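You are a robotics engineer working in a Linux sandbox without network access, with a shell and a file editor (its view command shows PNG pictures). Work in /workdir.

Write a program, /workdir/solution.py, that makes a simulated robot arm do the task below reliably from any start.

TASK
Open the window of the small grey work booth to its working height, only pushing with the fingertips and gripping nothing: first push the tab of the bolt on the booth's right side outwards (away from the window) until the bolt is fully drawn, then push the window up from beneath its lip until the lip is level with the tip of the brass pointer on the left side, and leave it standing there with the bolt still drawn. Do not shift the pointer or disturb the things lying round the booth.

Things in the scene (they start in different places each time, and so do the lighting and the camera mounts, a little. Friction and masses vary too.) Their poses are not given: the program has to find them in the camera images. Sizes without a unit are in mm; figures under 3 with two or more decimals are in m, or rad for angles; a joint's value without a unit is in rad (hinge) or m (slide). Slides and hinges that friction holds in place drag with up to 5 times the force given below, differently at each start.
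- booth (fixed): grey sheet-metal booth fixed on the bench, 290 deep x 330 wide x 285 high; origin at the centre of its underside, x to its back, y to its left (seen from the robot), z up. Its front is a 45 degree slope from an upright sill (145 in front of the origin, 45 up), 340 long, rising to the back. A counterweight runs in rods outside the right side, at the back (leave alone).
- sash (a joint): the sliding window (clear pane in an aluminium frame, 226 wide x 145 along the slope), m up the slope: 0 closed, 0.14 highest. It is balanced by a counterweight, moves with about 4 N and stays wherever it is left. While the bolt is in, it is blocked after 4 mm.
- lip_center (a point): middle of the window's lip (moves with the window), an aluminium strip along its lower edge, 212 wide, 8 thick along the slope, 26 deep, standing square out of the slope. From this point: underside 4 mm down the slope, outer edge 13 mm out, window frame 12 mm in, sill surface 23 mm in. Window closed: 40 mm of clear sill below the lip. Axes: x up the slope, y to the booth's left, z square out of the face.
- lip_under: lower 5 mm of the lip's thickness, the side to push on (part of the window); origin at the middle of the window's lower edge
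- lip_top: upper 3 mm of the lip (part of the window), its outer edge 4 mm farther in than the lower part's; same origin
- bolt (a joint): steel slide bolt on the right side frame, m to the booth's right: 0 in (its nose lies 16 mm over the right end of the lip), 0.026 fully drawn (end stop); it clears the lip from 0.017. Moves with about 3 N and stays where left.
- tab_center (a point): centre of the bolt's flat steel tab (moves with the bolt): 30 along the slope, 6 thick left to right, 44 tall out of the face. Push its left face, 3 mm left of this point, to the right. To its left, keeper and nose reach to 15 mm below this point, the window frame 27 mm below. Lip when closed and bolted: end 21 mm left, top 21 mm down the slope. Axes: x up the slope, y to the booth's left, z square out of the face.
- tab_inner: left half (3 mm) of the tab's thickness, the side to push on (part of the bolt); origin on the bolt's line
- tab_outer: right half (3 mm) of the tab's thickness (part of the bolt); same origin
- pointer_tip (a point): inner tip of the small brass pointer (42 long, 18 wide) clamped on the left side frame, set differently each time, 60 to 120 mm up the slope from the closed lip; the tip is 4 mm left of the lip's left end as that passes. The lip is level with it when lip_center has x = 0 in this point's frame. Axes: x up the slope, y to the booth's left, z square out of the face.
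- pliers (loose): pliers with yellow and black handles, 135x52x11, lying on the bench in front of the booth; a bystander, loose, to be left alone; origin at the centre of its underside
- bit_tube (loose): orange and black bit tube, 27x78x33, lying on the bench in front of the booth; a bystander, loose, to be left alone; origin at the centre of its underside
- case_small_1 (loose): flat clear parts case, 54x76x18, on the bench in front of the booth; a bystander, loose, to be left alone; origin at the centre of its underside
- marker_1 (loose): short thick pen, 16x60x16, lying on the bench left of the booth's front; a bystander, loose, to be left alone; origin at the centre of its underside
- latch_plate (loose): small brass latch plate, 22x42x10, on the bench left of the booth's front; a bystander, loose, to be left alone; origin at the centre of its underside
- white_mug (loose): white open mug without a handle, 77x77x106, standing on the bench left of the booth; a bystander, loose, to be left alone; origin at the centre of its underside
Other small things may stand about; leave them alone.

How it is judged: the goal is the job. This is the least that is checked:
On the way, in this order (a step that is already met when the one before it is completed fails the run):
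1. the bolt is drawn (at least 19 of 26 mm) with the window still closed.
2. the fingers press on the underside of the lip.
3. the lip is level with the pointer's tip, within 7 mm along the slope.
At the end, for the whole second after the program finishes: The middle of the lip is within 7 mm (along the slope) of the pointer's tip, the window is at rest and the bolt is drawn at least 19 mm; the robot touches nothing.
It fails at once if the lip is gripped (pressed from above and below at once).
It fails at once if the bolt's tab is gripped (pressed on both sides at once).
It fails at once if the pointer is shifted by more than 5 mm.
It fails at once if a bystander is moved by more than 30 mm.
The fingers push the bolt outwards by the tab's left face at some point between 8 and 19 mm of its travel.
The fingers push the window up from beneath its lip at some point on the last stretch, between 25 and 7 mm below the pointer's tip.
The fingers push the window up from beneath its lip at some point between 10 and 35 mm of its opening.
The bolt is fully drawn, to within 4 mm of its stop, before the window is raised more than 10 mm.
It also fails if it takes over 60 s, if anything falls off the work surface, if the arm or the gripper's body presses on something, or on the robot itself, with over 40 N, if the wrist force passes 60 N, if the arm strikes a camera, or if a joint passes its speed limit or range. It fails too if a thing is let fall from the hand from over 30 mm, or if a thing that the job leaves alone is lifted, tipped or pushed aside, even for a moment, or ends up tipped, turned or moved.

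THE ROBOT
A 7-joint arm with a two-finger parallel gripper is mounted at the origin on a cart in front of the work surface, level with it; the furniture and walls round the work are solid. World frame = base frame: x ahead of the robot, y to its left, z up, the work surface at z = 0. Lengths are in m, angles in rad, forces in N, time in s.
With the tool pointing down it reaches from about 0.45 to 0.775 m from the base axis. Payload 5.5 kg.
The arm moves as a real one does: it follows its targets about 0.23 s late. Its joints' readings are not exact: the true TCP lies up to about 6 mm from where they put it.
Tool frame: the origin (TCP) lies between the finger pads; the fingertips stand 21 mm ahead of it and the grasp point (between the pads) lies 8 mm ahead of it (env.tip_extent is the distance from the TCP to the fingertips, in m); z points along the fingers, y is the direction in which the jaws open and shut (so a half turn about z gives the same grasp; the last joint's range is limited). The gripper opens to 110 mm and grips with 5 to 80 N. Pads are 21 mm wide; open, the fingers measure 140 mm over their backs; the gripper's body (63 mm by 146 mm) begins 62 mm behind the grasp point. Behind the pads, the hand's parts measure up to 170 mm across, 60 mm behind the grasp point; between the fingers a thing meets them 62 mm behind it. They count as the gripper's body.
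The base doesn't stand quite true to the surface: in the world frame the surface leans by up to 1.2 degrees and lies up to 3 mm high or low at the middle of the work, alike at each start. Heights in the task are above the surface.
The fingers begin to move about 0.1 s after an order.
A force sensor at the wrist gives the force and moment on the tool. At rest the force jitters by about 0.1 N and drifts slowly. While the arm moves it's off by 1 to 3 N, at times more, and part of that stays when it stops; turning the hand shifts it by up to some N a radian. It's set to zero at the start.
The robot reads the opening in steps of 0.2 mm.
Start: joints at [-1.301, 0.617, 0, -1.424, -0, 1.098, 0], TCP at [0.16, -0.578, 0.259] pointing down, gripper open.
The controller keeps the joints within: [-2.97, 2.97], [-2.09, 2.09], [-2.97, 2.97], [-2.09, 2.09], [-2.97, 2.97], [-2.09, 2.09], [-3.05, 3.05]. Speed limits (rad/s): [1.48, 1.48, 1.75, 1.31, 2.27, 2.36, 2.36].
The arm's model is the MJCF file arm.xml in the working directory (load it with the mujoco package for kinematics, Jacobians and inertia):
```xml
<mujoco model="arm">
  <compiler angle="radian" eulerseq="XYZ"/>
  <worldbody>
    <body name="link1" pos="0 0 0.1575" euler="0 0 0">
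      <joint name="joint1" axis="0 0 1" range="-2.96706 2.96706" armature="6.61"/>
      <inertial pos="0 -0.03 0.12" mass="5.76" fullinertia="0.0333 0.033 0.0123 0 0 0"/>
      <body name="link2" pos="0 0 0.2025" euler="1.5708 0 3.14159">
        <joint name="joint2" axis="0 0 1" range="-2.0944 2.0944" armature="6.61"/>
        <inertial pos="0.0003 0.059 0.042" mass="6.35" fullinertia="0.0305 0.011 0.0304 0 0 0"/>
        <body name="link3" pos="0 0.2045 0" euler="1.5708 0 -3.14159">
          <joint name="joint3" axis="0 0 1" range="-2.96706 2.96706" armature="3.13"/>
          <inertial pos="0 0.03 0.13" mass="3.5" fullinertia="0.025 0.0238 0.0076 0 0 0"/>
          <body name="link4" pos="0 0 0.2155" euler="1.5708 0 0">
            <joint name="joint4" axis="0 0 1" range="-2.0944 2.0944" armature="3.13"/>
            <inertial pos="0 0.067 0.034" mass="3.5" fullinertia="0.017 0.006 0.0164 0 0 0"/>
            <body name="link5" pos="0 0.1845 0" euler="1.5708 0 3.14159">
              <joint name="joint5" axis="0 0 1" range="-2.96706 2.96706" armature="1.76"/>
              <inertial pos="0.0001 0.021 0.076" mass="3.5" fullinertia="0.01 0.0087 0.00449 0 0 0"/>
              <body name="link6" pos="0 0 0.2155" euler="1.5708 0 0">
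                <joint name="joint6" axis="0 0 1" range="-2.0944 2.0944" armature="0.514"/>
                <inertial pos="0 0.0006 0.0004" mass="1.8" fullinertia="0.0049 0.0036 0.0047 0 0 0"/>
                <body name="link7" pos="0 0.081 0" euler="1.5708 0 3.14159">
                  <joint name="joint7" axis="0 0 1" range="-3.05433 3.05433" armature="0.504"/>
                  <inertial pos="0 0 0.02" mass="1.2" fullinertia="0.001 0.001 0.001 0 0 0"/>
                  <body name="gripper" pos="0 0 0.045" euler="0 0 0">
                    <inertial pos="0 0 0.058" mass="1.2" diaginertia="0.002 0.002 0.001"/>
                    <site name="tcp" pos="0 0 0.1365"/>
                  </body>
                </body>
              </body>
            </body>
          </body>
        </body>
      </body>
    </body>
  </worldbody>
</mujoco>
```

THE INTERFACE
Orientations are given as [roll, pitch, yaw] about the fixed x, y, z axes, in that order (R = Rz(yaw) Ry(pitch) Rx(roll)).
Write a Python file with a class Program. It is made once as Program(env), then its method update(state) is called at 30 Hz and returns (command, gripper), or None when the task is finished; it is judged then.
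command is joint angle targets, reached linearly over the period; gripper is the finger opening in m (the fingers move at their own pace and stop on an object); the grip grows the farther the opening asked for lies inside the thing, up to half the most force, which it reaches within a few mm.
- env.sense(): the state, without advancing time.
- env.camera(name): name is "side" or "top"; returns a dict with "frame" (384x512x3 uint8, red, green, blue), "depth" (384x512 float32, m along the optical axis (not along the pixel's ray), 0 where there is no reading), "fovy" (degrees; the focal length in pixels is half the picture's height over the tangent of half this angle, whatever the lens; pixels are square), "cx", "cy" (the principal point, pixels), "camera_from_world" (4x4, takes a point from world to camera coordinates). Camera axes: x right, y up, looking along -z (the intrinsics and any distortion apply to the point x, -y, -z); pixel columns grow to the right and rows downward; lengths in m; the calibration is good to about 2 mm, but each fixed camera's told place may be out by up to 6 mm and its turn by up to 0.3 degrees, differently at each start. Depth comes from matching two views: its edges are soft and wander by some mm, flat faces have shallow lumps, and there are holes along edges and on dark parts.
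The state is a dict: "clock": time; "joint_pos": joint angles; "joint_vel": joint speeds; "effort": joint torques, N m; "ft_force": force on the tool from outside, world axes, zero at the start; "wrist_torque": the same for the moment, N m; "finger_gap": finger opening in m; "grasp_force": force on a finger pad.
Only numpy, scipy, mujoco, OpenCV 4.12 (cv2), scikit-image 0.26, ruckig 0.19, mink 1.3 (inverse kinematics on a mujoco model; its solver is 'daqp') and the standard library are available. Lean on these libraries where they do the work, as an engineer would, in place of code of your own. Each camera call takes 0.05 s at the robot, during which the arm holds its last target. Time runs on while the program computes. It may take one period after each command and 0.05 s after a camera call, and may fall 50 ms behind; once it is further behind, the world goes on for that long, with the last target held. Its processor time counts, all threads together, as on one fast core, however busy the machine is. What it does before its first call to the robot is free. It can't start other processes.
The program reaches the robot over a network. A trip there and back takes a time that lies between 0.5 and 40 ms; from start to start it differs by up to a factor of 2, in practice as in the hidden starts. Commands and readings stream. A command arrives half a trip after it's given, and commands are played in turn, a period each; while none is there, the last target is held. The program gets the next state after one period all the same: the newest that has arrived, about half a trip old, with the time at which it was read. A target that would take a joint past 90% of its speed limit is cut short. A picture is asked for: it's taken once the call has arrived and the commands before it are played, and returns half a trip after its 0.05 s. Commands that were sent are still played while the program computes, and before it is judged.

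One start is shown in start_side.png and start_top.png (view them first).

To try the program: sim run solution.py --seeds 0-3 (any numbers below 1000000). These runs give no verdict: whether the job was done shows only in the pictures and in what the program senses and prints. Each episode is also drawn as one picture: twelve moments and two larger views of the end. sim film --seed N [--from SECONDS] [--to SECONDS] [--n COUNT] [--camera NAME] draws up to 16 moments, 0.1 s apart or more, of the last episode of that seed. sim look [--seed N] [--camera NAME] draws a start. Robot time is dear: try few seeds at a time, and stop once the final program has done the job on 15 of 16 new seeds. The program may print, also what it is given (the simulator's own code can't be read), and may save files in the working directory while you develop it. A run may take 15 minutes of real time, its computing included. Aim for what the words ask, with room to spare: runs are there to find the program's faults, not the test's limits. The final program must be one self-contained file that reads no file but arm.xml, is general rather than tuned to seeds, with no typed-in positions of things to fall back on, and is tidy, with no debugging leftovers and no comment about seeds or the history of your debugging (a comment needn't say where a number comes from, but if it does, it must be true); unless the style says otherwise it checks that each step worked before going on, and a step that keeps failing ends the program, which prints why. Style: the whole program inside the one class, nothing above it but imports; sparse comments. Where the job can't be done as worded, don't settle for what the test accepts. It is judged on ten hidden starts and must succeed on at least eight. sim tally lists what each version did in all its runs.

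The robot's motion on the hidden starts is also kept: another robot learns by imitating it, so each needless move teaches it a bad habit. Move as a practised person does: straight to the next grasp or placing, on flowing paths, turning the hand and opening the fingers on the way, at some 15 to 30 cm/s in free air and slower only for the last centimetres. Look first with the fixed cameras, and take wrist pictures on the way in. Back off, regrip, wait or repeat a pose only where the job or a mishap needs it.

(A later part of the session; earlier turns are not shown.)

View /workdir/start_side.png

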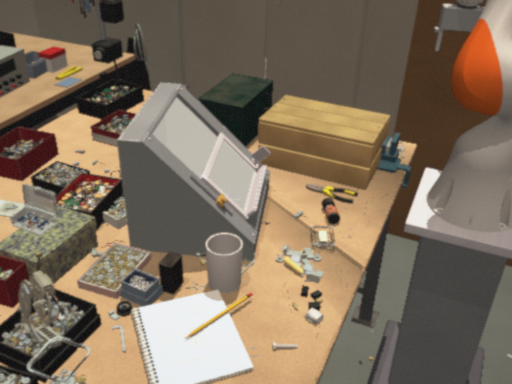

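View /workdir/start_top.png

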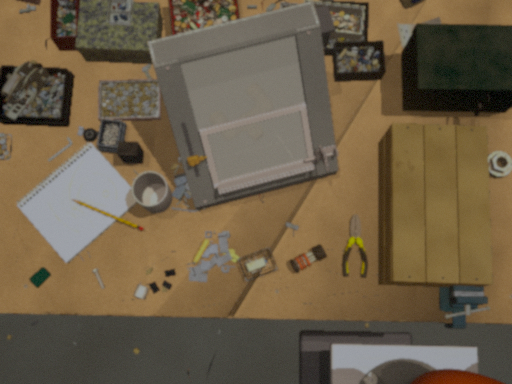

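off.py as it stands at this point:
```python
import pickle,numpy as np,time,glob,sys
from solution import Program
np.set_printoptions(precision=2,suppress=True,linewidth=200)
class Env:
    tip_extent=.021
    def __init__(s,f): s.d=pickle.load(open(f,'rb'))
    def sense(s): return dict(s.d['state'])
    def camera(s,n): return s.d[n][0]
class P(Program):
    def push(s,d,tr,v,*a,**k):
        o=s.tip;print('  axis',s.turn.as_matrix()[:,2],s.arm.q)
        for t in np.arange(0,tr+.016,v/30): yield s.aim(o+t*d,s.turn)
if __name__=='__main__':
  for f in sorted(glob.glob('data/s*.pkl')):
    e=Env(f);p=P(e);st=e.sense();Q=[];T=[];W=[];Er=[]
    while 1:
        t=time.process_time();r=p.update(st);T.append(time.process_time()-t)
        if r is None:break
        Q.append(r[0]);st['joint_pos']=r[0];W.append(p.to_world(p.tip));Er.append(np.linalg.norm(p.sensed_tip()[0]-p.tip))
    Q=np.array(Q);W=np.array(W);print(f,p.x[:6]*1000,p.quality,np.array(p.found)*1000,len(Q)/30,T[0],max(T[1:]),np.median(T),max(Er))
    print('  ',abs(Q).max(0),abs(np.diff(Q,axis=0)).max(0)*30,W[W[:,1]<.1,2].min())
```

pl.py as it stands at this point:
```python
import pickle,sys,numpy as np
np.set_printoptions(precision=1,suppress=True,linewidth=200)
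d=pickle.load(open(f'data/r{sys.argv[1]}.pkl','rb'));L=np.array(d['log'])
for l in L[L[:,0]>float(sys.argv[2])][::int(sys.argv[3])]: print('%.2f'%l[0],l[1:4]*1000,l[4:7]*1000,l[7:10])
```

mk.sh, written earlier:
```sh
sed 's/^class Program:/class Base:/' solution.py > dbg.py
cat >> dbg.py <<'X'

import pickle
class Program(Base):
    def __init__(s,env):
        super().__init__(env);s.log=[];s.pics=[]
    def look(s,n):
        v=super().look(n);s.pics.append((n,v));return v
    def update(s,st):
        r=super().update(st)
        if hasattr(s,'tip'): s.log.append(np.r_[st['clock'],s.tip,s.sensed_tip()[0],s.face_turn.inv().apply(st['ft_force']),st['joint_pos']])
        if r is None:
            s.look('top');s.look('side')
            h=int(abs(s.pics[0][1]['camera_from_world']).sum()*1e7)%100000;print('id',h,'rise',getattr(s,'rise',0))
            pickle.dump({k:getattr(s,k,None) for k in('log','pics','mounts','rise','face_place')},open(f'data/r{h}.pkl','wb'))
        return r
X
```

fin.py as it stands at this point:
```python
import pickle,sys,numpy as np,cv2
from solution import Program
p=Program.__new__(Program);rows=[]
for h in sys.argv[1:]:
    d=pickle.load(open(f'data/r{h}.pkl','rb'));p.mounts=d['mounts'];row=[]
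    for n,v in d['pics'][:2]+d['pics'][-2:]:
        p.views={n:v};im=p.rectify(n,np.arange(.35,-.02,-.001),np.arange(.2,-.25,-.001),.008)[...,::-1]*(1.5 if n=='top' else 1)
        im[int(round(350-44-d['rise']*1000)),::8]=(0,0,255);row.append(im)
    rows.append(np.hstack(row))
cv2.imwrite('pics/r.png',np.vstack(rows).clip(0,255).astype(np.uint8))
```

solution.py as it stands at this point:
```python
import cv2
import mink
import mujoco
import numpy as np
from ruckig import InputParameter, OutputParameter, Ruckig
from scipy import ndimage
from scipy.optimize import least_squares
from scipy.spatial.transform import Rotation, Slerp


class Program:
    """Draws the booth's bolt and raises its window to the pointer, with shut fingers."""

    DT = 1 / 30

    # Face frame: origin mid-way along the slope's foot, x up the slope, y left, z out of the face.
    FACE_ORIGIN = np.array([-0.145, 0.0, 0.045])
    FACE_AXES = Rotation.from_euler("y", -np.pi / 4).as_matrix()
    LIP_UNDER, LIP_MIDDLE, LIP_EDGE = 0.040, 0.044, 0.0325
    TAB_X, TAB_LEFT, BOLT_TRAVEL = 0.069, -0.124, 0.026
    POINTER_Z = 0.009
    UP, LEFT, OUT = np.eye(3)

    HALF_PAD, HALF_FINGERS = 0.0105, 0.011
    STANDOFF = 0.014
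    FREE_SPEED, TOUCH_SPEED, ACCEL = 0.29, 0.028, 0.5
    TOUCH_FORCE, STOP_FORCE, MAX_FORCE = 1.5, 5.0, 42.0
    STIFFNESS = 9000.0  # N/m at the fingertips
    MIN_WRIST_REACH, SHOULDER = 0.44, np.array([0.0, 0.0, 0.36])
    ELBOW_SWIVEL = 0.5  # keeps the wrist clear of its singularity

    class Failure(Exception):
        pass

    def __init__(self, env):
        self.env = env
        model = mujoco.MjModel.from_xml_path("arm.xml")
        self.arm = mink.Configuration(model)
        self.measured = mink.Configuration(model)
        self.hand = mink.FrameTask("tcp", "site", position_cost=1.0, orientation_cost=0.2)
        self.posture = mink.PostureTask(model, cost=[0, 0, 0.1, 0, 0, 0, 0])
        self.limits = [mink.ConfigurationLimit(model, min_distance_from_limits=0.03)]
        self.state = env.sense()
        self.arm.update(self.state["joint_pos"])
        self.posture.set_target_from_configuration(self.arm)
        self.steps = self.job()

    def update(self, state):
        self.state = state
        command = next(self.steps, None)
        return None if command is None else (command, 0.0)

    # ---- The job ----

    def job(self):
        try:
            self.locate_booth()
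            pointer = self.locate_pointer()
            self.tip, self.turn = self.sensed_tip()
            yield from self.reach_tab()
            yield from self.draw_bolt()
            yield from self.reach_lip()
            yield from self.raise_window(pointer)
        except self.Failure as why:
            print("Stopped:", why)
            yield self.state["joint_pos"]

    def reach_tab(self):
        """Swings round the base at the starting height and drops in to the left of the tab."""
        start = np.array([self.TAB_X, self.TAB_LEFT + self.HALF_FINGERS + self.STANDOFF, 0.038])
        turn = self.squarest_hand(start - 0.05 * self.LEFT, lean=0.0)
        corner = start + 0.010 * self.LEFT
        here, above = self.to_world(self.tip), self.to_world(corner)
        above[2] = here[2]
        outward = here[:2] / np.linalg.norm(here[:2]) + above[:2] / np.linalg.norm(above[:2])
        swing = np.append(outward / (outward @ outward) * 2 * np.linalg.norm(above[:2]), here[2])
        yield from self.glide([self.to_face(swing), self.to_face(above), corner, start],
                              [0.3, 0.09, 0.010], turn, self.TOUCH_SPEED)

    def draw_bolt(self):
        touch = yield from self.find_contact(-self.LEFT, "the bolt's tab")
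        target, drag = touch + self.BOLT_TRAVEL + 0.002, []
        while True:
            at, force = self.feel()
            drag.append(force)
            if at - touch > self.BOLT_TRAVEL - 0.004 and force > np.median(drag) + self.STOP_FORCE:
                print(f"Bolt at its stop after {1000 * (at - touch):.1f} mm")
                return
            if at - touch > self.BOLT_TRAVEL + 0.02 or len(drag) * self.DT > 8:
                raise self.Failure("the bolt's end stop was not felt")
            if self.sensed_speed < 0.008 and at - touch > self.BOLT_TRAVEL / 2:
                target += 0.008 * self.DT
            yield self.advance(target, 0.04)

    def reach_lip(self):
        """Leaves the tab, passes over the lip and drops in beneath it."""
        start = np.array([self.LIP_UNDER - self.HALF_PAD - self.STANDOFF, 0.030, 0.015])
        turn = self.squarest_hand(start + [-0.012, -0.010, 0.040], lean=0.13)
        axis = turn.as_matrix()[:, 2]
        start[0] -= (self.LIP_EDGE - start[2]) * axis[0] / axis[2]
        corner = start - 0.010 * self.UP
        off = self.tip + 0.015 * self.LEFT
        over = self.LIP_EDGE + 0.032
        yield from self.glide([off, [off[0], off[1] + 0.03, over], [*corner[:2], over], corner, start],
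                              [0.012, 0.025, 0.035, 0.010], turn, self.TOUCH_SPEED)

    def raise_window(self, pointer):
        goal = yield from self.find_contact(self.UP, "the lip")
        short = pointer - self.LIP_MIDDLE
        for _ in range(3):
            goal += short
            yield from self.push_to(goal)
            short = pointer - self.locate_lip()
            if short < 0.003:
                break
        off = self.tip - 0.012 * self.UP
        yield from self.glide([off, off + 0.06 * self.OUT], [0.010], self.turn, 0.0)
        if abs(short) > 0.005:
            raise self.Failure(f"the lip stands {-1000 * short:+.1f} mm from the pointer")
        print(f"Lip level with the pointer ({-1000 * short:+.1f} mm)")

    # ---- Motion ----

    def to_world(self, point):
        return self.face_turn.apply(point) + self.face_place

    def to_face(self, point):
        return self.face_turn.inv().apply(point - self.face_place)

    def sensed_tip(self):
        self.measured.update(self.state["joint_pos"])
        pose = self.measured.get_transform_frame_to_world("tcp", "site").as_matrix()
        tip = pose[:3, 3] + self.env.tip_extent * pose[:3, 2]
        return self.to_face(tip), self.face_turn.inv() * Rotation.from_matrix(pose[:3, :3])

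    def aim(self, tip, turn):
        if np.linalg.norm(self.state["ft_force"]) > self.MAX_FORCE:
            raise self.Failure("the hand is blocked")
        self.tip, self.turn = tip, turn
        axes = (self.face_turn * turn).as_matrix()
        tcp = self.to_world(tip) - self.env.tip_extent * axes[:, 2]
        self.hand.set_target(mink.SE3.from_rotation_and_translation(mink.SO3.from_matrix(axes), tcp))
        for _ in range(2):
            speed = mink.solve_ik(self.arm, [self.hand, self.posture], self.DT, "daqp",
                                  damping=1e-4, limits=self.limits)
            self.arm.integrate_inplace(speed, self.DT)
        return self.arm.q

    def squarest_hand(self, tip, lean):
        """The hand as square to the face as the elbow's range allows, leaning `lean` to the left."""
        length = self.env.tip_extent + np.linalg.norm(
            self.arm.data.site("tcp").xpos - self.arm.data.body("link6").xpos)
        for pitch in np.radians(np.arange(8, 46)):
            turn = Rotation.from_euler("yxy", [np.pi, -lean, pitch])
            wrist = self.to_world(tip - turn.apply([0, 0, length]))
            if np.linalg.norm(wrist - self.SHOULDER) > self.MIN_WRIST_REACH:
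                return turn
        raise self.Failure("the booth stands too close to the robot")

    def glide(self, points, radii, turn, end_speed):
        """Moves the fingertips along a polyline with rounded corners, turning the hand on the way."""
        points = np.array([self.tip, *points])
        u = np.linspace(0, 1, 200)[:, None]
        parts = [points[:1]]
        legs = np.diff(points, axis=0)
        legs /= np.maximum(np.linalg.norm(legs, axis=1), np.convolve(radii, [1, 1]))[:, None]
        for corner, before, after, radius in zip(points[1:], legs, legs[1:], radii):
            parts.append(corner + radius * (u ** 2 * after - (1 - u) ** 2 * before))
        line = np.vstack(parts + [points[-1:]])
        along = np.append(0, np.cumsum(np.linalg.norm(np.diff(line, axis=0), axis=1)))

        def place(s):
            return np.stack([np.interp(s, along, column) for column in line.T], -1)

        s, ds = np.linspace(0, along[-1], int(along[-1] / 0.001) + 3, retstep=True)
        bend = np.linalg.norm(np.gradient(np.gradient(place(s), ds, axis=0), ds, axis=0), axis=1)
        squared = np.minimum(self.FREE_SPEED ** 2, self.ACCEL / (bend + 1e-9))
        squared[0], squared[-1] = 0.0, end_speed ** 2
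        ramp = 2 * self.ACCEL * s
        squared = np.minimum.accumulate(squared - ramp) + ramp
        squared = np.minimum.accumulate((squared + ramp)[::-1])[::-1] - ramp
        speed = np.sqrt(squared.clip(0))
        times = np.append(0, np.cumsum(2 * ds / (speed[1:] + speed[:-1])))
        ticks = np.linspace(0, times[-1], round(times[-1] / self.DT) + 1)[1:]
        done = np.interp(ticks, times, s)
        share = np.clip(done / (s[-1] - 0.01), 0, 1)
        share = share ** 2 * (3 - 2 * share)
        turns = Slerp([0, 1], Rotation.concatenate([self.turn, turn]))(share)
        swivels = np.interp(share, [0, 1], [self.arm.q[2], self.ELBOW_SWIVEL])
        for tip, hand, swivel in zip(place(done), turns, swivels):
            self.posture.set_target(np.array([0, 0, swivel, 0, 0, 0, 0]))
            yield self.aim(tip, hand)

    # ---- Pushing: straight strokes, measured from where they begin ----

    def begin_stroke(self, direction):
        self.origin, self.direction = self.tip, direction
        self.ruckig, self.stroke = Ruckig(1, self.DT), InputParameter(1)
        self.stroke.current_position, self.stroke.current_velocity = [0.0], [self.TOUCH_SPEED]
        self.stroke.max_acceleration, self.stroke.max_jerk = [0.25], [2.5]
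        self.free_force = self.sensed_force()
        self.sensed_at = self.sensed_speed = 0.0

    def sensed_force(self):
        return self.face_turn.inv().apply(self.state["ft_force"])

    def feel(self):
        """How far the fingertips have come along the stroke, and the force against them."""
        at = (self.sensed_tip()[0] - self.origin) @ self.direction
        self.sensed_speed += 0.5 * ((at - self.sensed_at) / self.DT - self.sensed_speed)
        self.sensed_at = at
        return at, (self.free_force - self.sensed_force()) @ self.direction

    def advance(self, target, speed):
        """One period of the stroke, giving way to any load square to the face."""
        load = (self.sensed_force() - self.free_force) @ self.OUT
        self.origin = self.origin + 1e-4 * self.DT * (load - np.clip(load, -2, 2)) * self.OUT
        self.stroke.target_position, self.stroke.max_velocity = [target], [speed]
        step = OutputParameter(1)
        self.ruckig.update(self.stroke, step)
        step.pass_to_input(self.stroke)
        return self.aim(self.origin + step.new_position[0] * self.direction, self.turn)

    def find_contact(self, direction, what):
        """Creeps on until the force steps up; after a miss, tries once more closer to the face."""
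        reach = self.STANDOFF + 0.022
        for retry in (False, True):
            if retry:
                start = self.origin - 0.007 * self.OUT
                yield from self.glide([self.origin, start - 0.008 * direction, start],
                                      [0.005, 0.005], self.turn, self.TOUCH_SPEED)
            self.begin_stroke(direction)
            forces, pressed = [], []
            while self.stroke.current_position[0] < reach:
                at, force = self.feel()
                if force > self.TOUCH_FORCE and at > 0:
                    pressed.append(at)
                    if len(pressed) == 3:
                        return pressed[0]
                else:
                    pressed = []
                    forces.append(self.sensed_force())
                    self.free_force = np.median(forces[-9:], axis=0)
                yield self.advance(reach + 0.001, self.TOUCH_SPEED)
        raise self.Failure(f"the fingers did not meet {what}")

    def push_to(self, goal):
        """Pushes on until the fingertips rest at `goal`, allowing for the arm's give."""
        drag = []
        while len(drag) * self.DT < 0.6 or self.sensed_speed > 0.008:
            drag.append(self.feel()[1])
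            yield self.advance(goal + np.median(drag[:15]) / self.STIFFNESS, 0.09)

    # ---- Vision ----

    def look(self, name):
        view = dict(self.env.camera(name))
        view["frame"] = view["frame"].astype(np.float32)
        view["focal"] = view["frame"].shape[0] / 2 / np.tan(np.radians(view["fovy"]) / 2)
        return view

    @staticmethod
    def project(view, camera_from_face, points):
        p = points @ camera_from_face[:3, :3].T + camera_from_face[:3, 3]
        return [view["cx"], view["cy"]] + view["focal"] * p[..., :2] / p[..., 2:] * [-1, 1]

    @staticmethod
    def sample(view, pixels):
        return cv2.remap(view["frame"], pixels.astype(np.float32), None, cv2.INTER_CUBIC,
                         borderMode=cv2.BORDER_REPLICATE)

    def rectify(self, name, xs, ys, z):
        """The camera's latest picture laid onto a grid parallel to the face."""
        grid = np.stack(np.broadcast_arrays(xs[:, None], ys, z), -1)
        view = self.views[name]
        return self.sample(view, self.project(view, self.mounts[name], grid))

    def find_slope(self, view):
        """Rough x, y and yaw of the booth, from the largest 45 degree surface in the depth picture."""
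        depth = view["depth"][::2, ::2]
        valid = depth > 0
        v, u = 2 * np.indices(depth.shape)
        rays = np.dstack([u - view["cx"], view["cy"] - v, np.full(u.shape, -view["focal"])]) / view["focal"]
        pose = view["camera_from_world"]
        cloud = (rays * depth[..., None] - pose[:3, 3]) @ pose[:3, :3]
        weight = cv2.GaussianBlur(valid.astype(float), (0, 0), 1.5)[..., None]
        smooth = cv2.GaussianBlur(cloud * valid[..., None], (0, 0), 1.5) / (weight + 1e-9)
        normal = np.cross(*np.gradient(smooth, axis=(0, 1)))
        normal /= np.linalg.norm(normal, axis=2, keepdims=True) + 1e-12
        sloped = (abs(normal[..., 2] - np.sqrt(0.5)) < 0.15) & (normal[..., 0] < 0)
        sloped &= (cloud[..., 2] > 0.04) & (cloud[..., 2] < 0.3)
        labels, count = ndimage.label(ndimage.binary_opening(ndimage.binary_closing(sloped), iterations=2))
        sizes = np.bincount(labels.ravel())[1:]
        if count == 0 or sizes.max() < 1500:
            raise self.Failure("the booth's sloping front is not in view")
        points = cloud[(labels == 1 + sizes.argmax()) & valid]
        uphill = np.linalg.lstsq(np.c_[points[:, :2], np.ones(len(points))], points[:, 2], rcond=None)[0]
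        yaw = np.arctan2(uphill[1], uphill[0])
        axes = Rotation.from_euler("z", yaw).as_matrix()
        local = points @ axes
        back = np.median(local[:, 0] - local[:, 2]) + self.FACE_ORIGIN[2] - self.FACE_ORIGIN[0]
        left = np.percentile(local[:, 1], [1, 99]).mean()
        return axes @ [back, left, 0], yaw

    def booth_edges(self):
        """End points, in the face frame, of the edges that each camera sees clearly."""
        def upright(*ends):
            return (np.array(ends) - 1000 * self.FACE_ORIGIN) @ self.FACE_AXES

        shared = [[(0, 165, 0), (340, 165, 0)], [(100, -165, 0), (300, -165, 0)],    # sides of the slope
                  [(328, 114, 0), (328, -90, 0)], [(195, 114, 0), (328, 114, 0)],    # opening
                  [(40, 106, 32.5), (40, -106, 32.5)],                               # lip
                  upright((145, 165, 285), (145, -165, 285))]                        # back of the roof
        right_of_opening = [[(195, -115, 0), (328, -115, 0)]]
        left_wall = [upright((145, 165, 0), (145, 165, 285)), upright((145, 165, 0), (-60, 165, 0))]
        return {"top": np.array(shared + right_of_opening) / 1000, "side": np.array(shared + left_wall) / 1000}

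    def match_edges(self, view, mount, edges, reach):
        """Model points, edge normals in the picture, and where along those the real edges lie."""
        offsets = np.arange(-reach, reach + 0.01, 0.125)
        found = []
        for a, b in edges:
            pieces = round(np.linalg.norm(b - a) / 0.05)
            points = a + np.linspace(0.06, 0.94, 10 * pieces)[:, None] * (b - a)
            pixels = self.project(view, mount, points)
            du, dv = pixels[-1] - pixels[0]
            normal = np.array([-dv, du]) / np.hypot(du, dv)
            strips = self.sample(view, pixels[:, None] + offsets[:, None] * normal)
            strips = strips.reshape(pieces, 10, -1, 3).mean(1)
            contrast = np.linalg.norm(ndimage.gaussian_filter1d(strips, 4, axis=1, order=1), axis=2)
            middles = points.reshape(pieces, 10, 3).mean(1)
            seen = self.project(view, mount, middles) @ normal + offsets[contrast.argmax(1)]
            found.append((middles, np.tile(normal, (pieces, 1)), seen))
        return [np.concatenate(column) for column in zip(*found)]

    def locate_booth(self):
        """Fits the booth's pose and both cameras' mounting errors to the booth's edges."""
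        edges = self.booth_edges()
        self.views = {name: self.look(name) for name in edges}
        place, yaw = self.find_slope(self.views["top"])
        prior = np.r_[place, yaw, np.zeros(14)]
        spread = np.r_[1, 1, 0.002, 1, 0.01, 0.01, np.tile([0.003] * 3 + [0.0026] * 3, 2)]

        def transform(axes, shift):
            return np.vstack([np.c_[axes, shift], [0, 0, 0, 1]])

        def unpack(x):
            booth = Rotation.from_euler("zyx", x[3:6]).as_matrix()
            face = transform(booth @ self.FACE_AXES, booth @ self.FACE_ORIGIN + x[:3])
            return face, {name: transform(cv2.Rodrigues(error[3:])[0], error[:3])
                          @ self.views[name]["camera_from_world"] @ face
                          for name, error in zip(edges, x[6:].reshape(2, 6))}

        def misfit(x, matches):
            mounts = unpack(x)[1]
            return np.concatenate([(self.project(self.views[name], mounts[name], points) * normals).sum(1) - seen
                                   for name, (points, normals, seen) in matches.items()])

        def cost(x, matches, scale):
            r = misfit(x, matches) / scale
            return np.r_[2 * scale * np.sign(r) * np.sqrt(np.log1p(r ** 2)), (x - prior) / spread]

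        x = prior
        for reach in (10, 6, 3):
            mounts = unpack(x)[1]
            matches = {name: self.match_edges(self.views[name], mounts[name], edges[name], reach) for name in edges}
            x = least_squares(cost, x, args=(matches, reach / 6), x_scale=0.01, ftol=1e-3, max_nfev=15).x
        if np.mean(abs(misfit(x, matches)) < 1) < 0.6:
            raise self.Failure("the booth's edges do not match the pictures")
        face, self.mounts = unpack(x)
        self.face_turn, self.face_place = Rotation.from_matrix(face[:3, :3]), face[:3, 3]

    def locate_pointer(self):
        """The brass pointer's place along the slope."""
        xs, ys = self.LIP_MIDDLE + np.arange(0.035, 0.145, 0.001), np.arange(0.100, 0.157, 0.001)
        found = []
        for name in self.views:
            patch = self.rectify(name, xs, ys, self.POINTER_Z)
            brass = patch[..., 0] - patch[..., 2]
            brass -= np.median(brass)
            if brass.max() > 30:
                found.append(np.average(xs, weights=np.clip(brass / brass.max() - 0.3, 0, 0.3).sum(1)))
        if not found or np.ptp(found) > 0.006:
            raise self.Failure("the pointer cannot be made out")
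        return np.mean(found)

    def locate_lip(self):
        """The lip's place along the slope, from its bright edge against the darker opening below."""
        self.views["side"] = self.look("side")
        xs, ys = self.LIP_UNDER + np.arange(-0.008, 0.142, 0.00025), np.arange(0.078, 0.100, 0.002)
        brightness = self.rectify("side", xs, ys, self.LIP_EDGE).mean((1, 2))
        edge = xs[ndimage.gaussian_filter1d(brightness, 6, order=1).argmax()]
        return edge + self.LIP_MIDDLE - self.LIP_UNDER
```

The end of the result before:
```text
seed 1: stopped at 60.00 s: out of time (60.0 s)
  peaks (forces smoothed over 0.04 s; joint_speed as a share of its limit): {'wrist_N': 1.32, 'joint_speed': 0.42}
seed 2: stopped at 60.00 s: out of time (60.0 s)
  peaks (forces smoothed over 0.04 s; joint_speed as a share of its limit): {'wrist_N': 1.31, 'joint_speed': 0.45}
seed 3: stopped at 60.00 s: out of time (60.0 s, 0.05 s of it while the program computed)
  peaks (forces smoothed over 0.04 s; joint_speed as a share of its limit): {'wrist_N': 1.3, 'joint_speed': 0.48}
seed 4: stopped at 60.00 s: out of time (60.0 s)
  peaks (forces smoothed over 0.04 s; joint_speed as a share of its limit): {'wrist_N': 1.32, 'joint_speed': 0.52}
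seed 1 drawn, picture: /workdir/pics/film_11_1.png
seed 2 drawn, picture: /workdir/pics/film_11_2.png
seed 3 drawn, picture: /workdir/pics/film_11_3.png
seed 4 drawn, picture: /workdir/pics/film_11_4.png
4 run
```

```bash
cd /workdir; cat > mock.py <<'E'
from off import *
def run(f,fb,fw,eb,ew,miss=False):
    e=Env(f);st=e.sense();S=dict(b=0,w=0)
    class M(Program):
        def locate_lip(s): return .044+S['w']
    p=M(e);H=[st['joint_pos']]*6;pk=0;v=0
    for n in range(1800):
        r=p.update(dict(st))
        if r is None:break
        if not hasattr(p,'tip'):continue
        v=np.maximum(v,abs(r[0]-H[-1])*30);H.append(r[0]);st['joint_pos']=st['joint_pos']+.27*(H[-6]-st['joint_pos']);p.state=st
        t=p.sensed_tip()[0];F=np.random.randn(3)*.25
        d=-.113-eb-t[1]
        if t[2]<(.035 if miss else .05) and abs(t[0]-.069)<.02 and d>0: S['b']=max(S['b'],min(d,.026));F[1]+=(d>=S['b']-1e-4)*(fb+9000*max(d-.026,0))
        d=t[0]-.025-ew
        if t[2]<.03 and t[1]>0 and d>=S['w']-1e-4: S['w']=max(d,S['w']);F[0]-=fw
        st['ft_force']=p.face_turn.apply(F);pk=max(pk,np.linalg.norm(F))
    print('  ',n/30,S,pk,v)
run('data/s1.pkl',3,4,0,0);run('data/s2.pkl',15,20,.01,-.008);run('data/s3.pkl',8,8,-.008,.01,True)
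E
python mock.py; echo FIX
python - <<'E'
s=open('solution.py').read()
s=s.replace("        step = OutputParameter(1)\n","").replace("self.stroke, step)","self.stroke, self.tick)").replace("        step.pass_to","        self.tick.pass_to").replace("+ step.new_position","+ self.tick.new_position")
s=s.replace("self.ruckig, self.stroke = Ruckig(1, self.DT), InputParameter(1)","self.ruckig, self.stroke, self.tick = Ruckig(1, self.DT), InputParameter(1), OutputParameter(1)")
open('solution.py','w').write(s)
E
python mock.py
```

```text
   59.96666666666667 {'b': 0, 'w': 0} 1.128291528838559 [0.49 0.46 0.19 0.57 0.92 0.35 0.85]
   59.96666666666667 {'b': 0, 'w': 0} 1.0146804828957565 [0.47 0.48 0.19 0.54 1.23 0.36 1.12]
   59.96666666666667 {'b': 0, 'w': 0} 1.1352325444302065 [0.5  0.45 0.18 0.64 0.94 0.38 0.89]
FIX
Bolt at its stop after 26.5 mm
Lip level with the pointer (+0.8 mm)
   11.7 {'b': 0.026, 'w': np.float64(0.11189580580004796)} 20.64787148643713 [0.81 0.46 0.19 0.57 1.06 0.51 1.67]
Bolt at its stop after 26.5 mm
Lip level with the pointer (+2.5 mm)
   11.333333333333334 {'b': 0.026, 'w': np.float64(0.06871341802328898)} 34.75132124398926 [0.75 0.48 0.19 0.54 1.23 0.49 1.12]
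Bolt at its stop after 25.9 mm
Lip level with the pointer (+1.3 mm)
   14.0 {'b': 0.026, 'w': np.float64(0.11258280809680203)} 29.490985325645013 [0.81 0.45 0.18 0.64 1.15 0.71 1.72]
```

```bash
cd /workdir; sh mk.sh; sim run dbg.py --seeds 1-4
```

```text
seed 1: ran (13.76 s)
  peaks (forces smoothed over 0.04 s; joint_speed as a share of its limit): {'wrist_N': 20.49, 'joint_speed': 0.6}
  printed:
    touch 19.0 at 6.0s
    Bolt at its stop after 25.0 mm
    touch 19.9 at 9.5s
    travel 110.6 [-3.6  1.7  2.5] z 15.7
    Lip level with the pointer (+1.6 mm)
    id 56000 rise 0.1108726927403099
seed 2: ran (12.67 s)
  peaks (forces smoothed over 0.04 s; joint_speed as a share of its limit): {'wrist_N': 25.17, 'joint_speed': 0.45}
  printed:
    touch 17.0 at 5.8s
    Bolt at its stop after 24.5 mm
    touch 9.5 at 8.9s
    travel 65.8 [-3.6  0.7  3.6] z 15.7
    Lip level with the pointer (+2.1 mm)
    id 50001 rise 0.06610168524697524
seed 3: ran (13.69 s)
  peaks (forces smoothed over 0.04 s; joint_speed as a share of its limit): {'wrist_N': 14.88, 'joint_speed': 0.66}
  printed:
    touch 13.3 at 6.0s
    Bolt at its stop after 25.7 mm
    touch 17.1 at 9.5s
    travel 110.6 [-3.5 -1.   2.7] z 15.5
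    Lip level with the pointer (-0.0 mm)
    id 31353 rise 0.11102476125367282
seed 4: ran (13.2 s)
  peaks (forces smoothed over 0.04 s; joint_speed as a share of its limit): {'wrist_N': 20.09, 'joint_speed': 0.52}
  printed:
    touch 16.3 at 6.0s
    Bolt at its stop after 25.0 mm
    touch 20.0 at 9.4s
    travel 66.5 [-3.7  1.5  2.3] z 15.2
    Lip level with the pointer (+1.5 mm)
    id 41807 rise 0.06677582925535695
seed 1 drawn, picture: /workdir/pics/film_15_1.png
seed 2 drawn, picture: /workdir/pics/film_15_2.png
seed 3 drawn, picture: /workdir/pics/film_15_3.png
seed 4 drawn, picture: /workdir/pics/film_15_4.png
4 run
```

```bash
cd /workdir; python fin.py 56000 50001 31353 41807; python pl.py 50001 4.5 2
```

View /workdir/pics/r.png

View /workdir/pics/film_15_1.png

```text
4.51 [ 79.1 -89.   48.2] [114.5 -99.6  82.1] [0.1 1.9 1.6]
4.58 [ 74.5 -89.2  43.5] [105.8 -96.1  73.5] [ 0.   1.4 -0.1]
4.64 [ 71.4 -90.7  40.4] [ 97.4 -93.8  65.4] [0.1 0.5 0.1]
4.71 [ 69.6 -93.9  38.6] [ 89.9 -92.4  58.1] [-0.2  0.1  0.1]
4.78 [ 69.  -97.8  38. ] [ 83.7 -91.5  51.9] [-0.3  0.7 -1.2]
4.84 [ 69.  -99.9  38. ] [ 78.6 -91.6  47.1] [-0.5  1.8 -0.9]
4.91 [  69.  -101.8   38. ] [ 74.9 -92.8  43.6] [-0.9  0.6 -0.6]
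4.97 [  69.  -103.7   38. ] [ 72.5 -94.8  41.3] [-1.1  0.4 -0.5]
5.04 [  69.  -105.5   38. ] [ 71.  -96.9  39.9] [-0.8  0.6  0. ]
5.11 [  69.  -107.4   38. ] [ 70.1 -99.   39.1] [-0.5  0.  -0.4]
5.17 [  69.  -109.3   38. ] [  69.6 -101.1   38.6] [-0.3  0.4 -0.1]
5.24 [  69.  -111.1   38. ] [  69.4 -102.9   38.3] [-0.1  0.5 -0. ]
5.31 [  69. -113.   38.] [  69.2 -104.8   38.2] [-0.4  0.7 -0.1]
5.38 [  69.  -114.9   38. ] [  69.1 -106.8   38.1] [-0.2  0.9  0.1]
5.44 [  69.  -116.7   38. ] [  69.1 -108.6   38. ] [-0.   0.7  0.4]
5.51 [  69.  -118.6   38. ] [  69.  -110.5   38. ] [-0.4  0.7  0.6]
5.58 [  69.  -120.5   38. ] [  69.  -112.4   38. ] [-0.   0.9  0.4]
5.64 [  69.  -122.3   38. ] [  69.1 -114.3   38. ] [0.  0.8 0. ]
5.71 [  69.  -124.2   38. ] [  69. -116.   38.] [0.4 3.8 1.3]
5.78 [  69.  -126.1   38. ] [  69.1 -117.7   38. ] [0.2 3.6 2.3]
5.84 [  69.  -128.3   38. ] [  69.  -119.6   38. ] [0.3 3.8 2.9]
5.91 [  69. -131.   38.] [  69.  -121.5   38. ] [0.4 3.5 3.4]
5.97 [  69.  -133.6   38. ] [  69.  -123.4   38. ] [0.2 4.2 3.5]
6.04 [  69.  -136.3   38. ] [  69.  -125.4   38. ] [0.4 4.3 3.9]
6.11 [  69. -139.   38.] [  69.  -127.7   38. ] [0.2 4.  3.5]
6.17 [  69.  -141.5   38. ] [  69.  -130.2   38. ] [0.4 4.1 3.3]
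6.24 [  69.  -143.3   38.1] [  69.  -132.7   38. ] [0.  3.8 3.5]
6.31 [  69.  -144.    38.1] [  69.  -135.3   38. ] [0.2 3.9 3.6]
6.38 [  69.  -144.    38.1] [  69.  -137.7   38. ] [0.1 3.9 3.5]
6.44 [  69.  -144.    38.1] [  69.1 -139.8   38.1] [0.4 3.7 3.6]
6.51 [  69.  -142.9   38.1] [  69.1 -140.8   38.1] [-1.1 17.5  8.9]
6.58 [  69.  -139.6   38.1] [  69.1 -141.1   38.1] [-1.8 22.7  9.5]
6.64 [  69.  -134.2   38.8] [  69.1 -141.1   38.1] [-1.9 24.4 10. ]
6.71 [  69.  -127.1   41.2] [  69.1 -140.8   38.1] [-1.4 19.2  8. ]
6.78 [  69. -120.   46.] [  69.1 -140.    38.2] [-1.4  4.9 -2.6]
6.84 [  68.7 -112.1   52.5] [  68.9 -137.7   38.6] [ 0.4 -1.  -0.6]
6.91 [  67.2 -103.    58.2] [  68.9 -133.2   40.1] [ 0.1 -0.1 -0.1]
6.97 [ 64.4 -93.7  62. ] [  68.9 -127.4   42.9] [-0.3 -0.6 -0.5]
7.04 [ 60.3 -84.   64.1] [  68.8 -120.6   46.9] [ 0.4  0.3 -0.3]
7.11 [ 54.6 -73.5  64.5] [  68.  -112.9   51.5] [ 1.2 -0.1  0.4]
7.17 [ 47.7 -61.3  64.5] [  66.3 -104.4   55.6] [ 0.9 -0.2  0.3]
7.24 [ 39.7 -47.1  64.5] [ 63.5 -95.4  58.9] [ 1.1 -0.6  1. ]
7.31 [ 30.9 -31.6  64.5] [ 59.4 -85.6  61.1] [ 0.8 -0.5  0.8]
7.38 [ 23.  -17.5  64.5] [ 54.  -74.7  62.4] [ 0.7 -0.3  1.1]
7.44 [16.1 -5.3 64.5] [ 47.6 -62.3  63.1] [ 0.4 -1.1  0.6]
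7.51 [10.3  4.9 64.2] [ 40.3 -48.9  63.5] [ 0.4 -0.1 -0.7]
7.58 [ 5.7 13.1 62.2] [ 32.9 -35.4  63.7] [0.9 0.3 0.2]
7.64 [ 2.2 19.4 58.6] [ 25.9 -22.5  63.8] [0.2 0.7 0.3]
7.71 [-0.5 24.1 53.6] [ 19.4 -10.8  63.6] [-0.8  1.   0.3]
7.78 [-2.4 27.4 46.8] [13.7 -0.7 62.6] [-1.   2.   0.6]
7.84 [-3.5 29.5 38. ] [ 9.   7.8 60.6] [-1.5  0.4  1.1]
7.91 [-3.8 30.  29.3] [ 5.2 14.6 57.3] [-0.8  0.9  1.7]
7.97 [-3.7 30.  22.7] [ 2.2 20.  52.5] [-0.5  1.2  1.5]
8.04 [-2.1 30.  18.4] [-0.  23.9 46.2] [-0.3  1.8  0.7]
8.11 [ 1.1 30.  15.9] [-1.4 26.5 39.2] [0.9 0.8 0.2]
8.18 [ 5. 30. 15.] [-2.1 28.  32.5] [-0.5  0.6 -0.2]
8.24 [ 7.1 30.  15. ] [-1.9 28.9 26.8] [-0.8  0.9 -0.6]
8.31 [ 9. 30. 15.] [-0.4 29.4 22.4] [-0.7  1.  -0.8]
8.38 [10.9 30.  15. ] [ 1.7 29.7 19.4] [-0.3  0.6 -0.5]
8.44 [12.7 30.  15. ] [ 3.9 29.8 17.5] [ 0.1 -0.1 -0.6]
8.51 [14.6 30.  15. ] [ 6.1 29.9 16.4] [-0.1  0.3 -0.2]
8.57 [16.5 30.  15. ] [ 8.2 29.9 15.8] [-0.4  0.2 -0.4]
8.64 [18.3 30.  15. ] [10.1 30.  15.4] [ 0.  -0.  -0.2]
8.71 [20.2 30.  15. ] [12.  30.  15.2] [-0.3  0.3 -0.3]
8.78 [22.1 30.  15. ] [13.9 30.  15.1] [-0.3  0.2 -0. ]
8.84 [23.9 30.  15. ] [15.7 30.  15.1] [-3.5  0.4 -0.5]
8.91 [25.8 30.  15. ] [17.5 30.  15.1] [-4.   0.7 -0.1]
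8.97 [28.1 30.  15. ] [19.3 30.  15.1] [-3.8  0.5  0.4]
9.04 [31.3 30.  15. ] [21.2 30.  15.1] [-3.8  0.6  1.2]
9.11 [35.7 30.  15. ] [23.1 30.  15.1] [-4.1  0.7  1.6]
9.18 [41.1 30.  15. ] [25.2 30.  15.1] [-4.4  0.7  1.8]
9.24 [47.1 30.  15. ] [27.9 30.  15.1] [-4.6  0.9  2.6]
9.31 [53. 30. 15.] [31.2 30.  15.1] [-4.5  0.8  4. ]
9.38 [59. 30. 15.] [35.4 30.  15.1] [-4.5  0.9  5.9]
9.44 [65.  30.  15.1] [40.3 30.  15.1] [-4.2  0.9  7.4]
9.51 [70.6 30.  15.1] [45.6 30.  15.1] [-5.2  0.5  9.7]
9.57 [75.1 30.  15.2] [51.2 30.  15.1] [-4.6  0.5 10.6]
9.64 [78.5 30.  15.2] [56.9 30.  15.1] [-4.1  0.3 11.9]
9.71 [80.8 30.  15.3] [62.5 30.  15.2] [-3.8  0.4 12.6]
9.78 [82.  30.  15.4] [67.6 30.  15.2] [-4.1  0.6 13. ]
9.84 [82.3 30.  15.5] [71.9 30.  15.3] [-3.7  0.9 12.3]
9.91 [82.3 30.  15.5] [75.5 30.  15.4] [-3.5  0.6 11.2]
9.97 [82.3 30.  15.6] [78.  30.  15.4] [-3.2  0.6  9.8]
10.04 [82.3 30.  15.6] [79.6 30.  15.5] [-3.2  1.1  8.2]
10.11 [82.3 30.  15.7] [80.7 30.  15.6] [-3.5  0.8  6.3]
10.18 [82.3 30.  15.7] [81.2 30.  15.6] [-3.6  1.1  5. ]
10.24 [82.3 30.  15.7] [81.5 30.1 15.6] [-3.6  0.9  4.1]
10.39 [81.1 30.  15.7] [81.9 30.1 15.7] [-3.7  1.1  2.2]
10.46 [77.9 30.  15.9] [81.9 30.  15.7] [-3.6  1.   1.8]
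10.53 [73.7 30.  17.4] [81.9 30.  15.7] [-1.8  1.   1.3]
10.59 [71.2 30.  20.6] [81.3 30.1 15.7] [ 0.6  0.4 -0. ]
10.66 [70.3 30.  25.7] [79.7 30.  15.9] [ 0.5  0.4 -0.8]
10.72 [70.3 30.  33.2] [77.3 30.  16.8] [ 0.2  0.8 -0.7]
10.79 [70.3 30.  42.8] [74.9 30.  18.7] [-0.4  0.2 -0.7]
10.86 [70.3 30.  53.5] [73.  30.  22.1] [-0.3  0.2 -0.6]
10.93 [70.3 30.  62.3] [71.9 30.  27.2] [ 0.1  0.2 -0.8]
10.99 [70.3 30.  68.9] [71.2 30.1 34.2] [-0.   0.3 -0.8]
11.06 [70.3 30.  73.2] [70.9 30.1 42.4] [0.1 0.4 0.4]
11.12 [70.3 30.  75.2] [70.7 30.1 50.6] [0.  0.7 0.8]
11.19 [70.3 30.  75.7] [70.7 30.2 58.1] [0.2 0.4 1.2]
```

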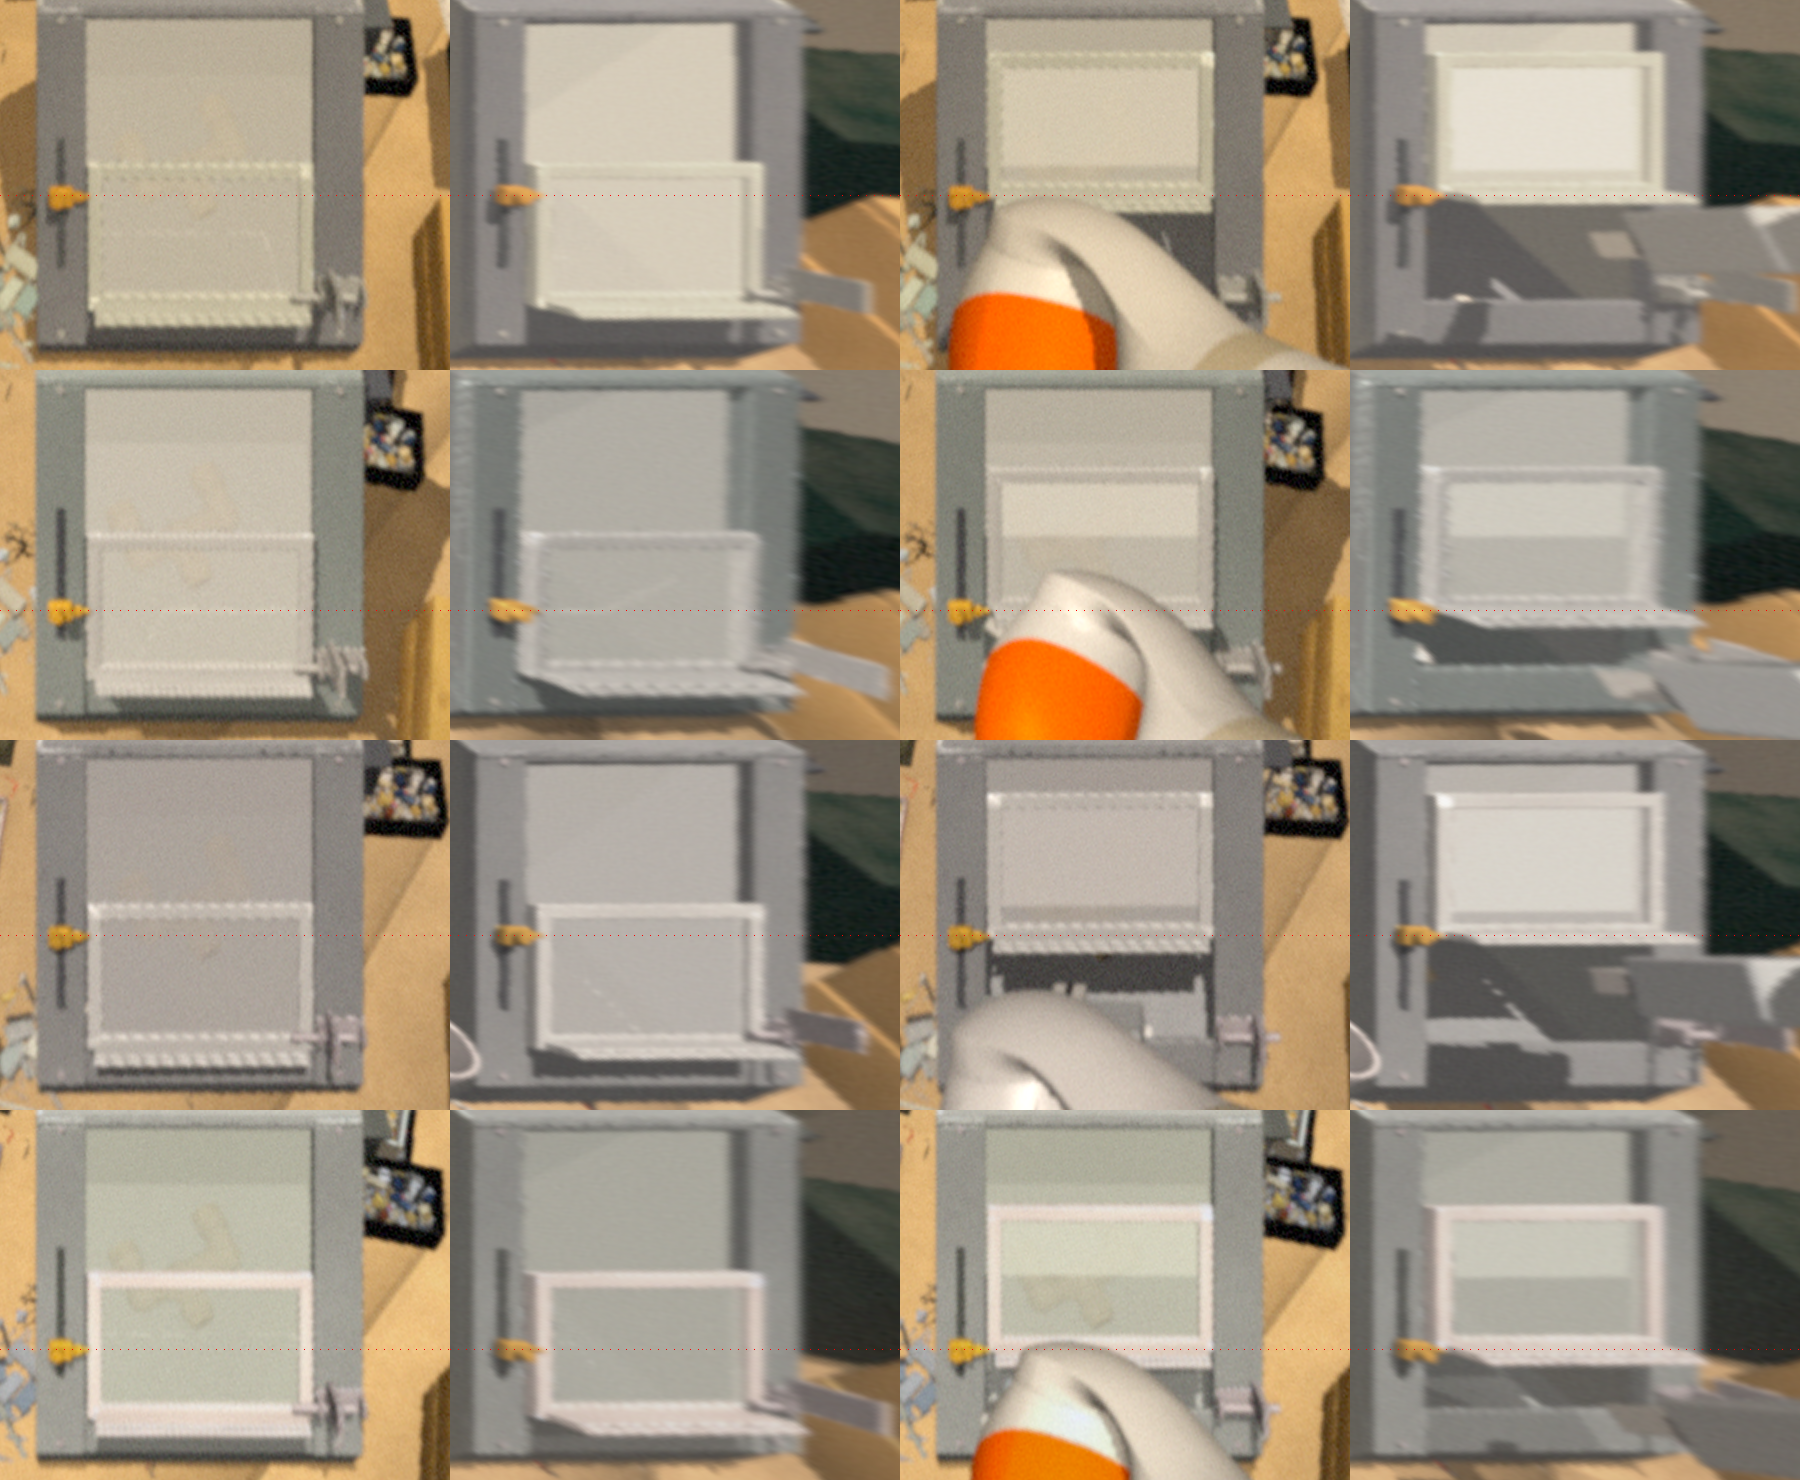

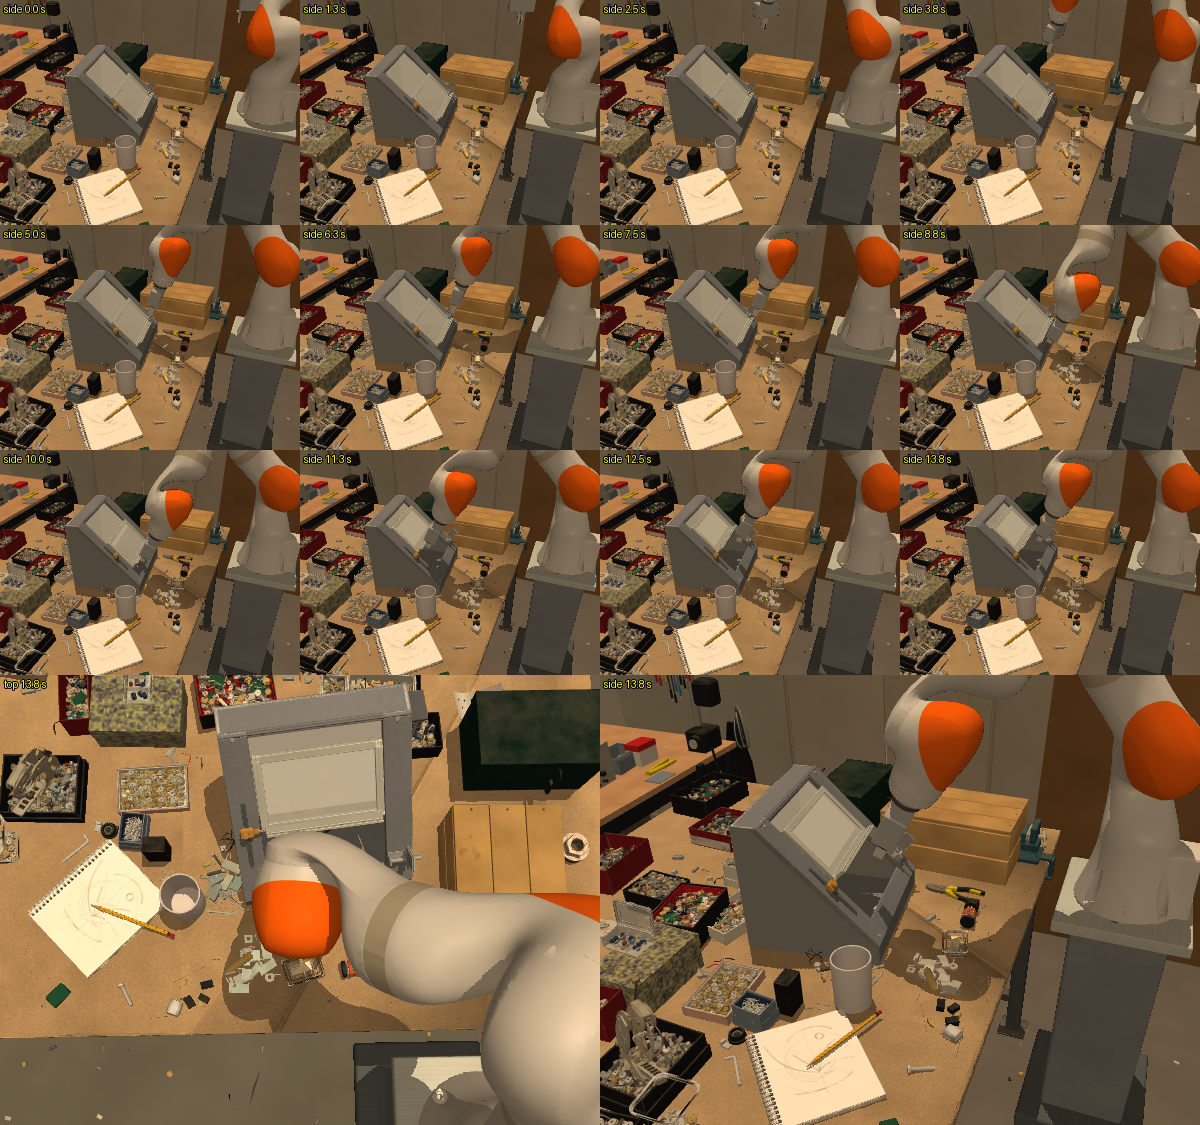

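```bash
cd /workdir; python - <<'E'
s=open('solution.py').read()
def rep(a,b):
    global s
    assert s.count(a)==1,a
    s=s.replace(a,b)
rep("self.BOLT_TRAVEL + 0.002, []","self.BOLT_TRAVEL + 0.001, []")
rep("            if short < 0.003:","            if not 0.003 < short < 0.025:")
rep("        edge = xs[ndimage.gaussian_filter1d(brightness,","        darkest_above = np.minimum.accumulate(brightness[::-1])[::-1]  # hides bright things inside the booth\n        edge = xs[ndimage.gaussian_filter1d(darkest_above,")
open('solution.py','w').write(s)
import pickle
from solution import Program
for h in(82801,56000,50001,31353,41807):
    d=pickle.load(open(f'data/r{h}.pkl','rb'));p=Program.__new__(Program);p.mounts=d['mounts'];p.views={};o=[]
    for n,v in d['pics']:
        if n=='side': p.look=lambda n:v;o.append(round(float(p.locate_lip()-.044)*1000,1))
    print(o,round(d['rise']*1000,1))
E
python mock.py && sim run solution.py --seeds 100-105
```

```text
[-0.5, 62.8] 63.4
[1.3, 112.5, 112.5] 110.9
[1.5, 68.3, 67.5] 66.1
[-0.5, 110.5, 110.8] 111.0
[0.0, 67.5, 67.0] 66.8
Bolt at its stop after 26.4 mm
Lip level with the pointer (+0.8 mm)
   11.766666666666667 {'b': 0.026, 'w': np.float64(0.11190032705960826)} 13.246426798079662 [0.8  0.46 0.19 0.57 1.06 0.51 1.66]
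Bolt at its stop after 26.1 mm
Lip level with the pointer (+2.6 mm)
   11.366666666666667 {'b': 0.026, 'w': np.float64(0.06874622574193345)} 27.217270336681516 [0.75 0.48 0.19 0.54 1.23 0.49 1.12]
Bolt at its stop after 25.8 mm
Lip level with the pointer (+1.3 mm)
   14.033333333333333 {'b': 0.026, 'w': np.float64(0.11258402949545741)} 22.37218046373348 [0.8  0.45 0.18 0.64 1.15 0.71 1.72]
seed 100: ran (13.43 s)
  peaks (forces smoothed over 0.04 s; joint_speed as a share of its limit): {'wrist_N': 14.6, 'joint_speed': 0.58}
  printed:
    Bolt at its stop after 26.0 mm
    Lip level with the pointer (+0.9 mm)
seed 101: ran (13.42 s)
  peaks (forces smoothed over 0.04 s; joint_speed as a share of its limit): {'wrist_N': 23.62, 'joint_speed': 0.59}
  printed:
    Bolt at its stop after 23.1 mm
    Lip level with the pointer (+0.2 mm)
seed 102: ran (13.0 s)
  peaks (forces smoothed over 0.04 s; joint_speed as a share of its limit): {'wrist_N': 17.66, 'joint_speed': 0.5}
  printed:
    Bolt at its stop after 25.2 mm
    Lip level with the pointer (-0.2 mm)
seed 103: ran (9.77 s)
  peaks (forces smoothed over 0.04 s; joint_speed as a share of its limit): {'wrist_N': 4.61, 'joint_speed': 0.47}
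  printed:
    Stopped: the fingers did not meet the bolt's tab
seed 104: ran (13.67 s)
  peaks (forces smoothed over 0.04 s; joint_speed as a share of its limit): {'wrist_N': 25.54, 'joint_speed': 0.7}
  printed:
    Bolt at its stop after 23.1 mm
    Lip level with the pointer (+1.0 mm)
seed 105: ran (13.22 s)
  peaks (forces smoothed over 0.04 s; joint_speed as a share of its limit): {'wrist_N': 14.56, 'joint_speed': 0.57}
  printed:
    Bolt at its stop after 25.4 mm
    Lip level with the pointer (-0.3 mm)
seed 100 drawn, picture: /workdir/pics/film_21_100.png
seed 101 drawn, picture: /workdir/pics/film_21_101.png
seed 102 drawn, picture: /workdir/pics/film_21_102.png
seed 103 drawn, picture: /workdir/pics/film_21_103.png
seed 104 drawn, picture: /workdir/pics/film_21_104.png
seed 105 drawn, picture: /workdir/pics/film_21_105.png
6 run
```

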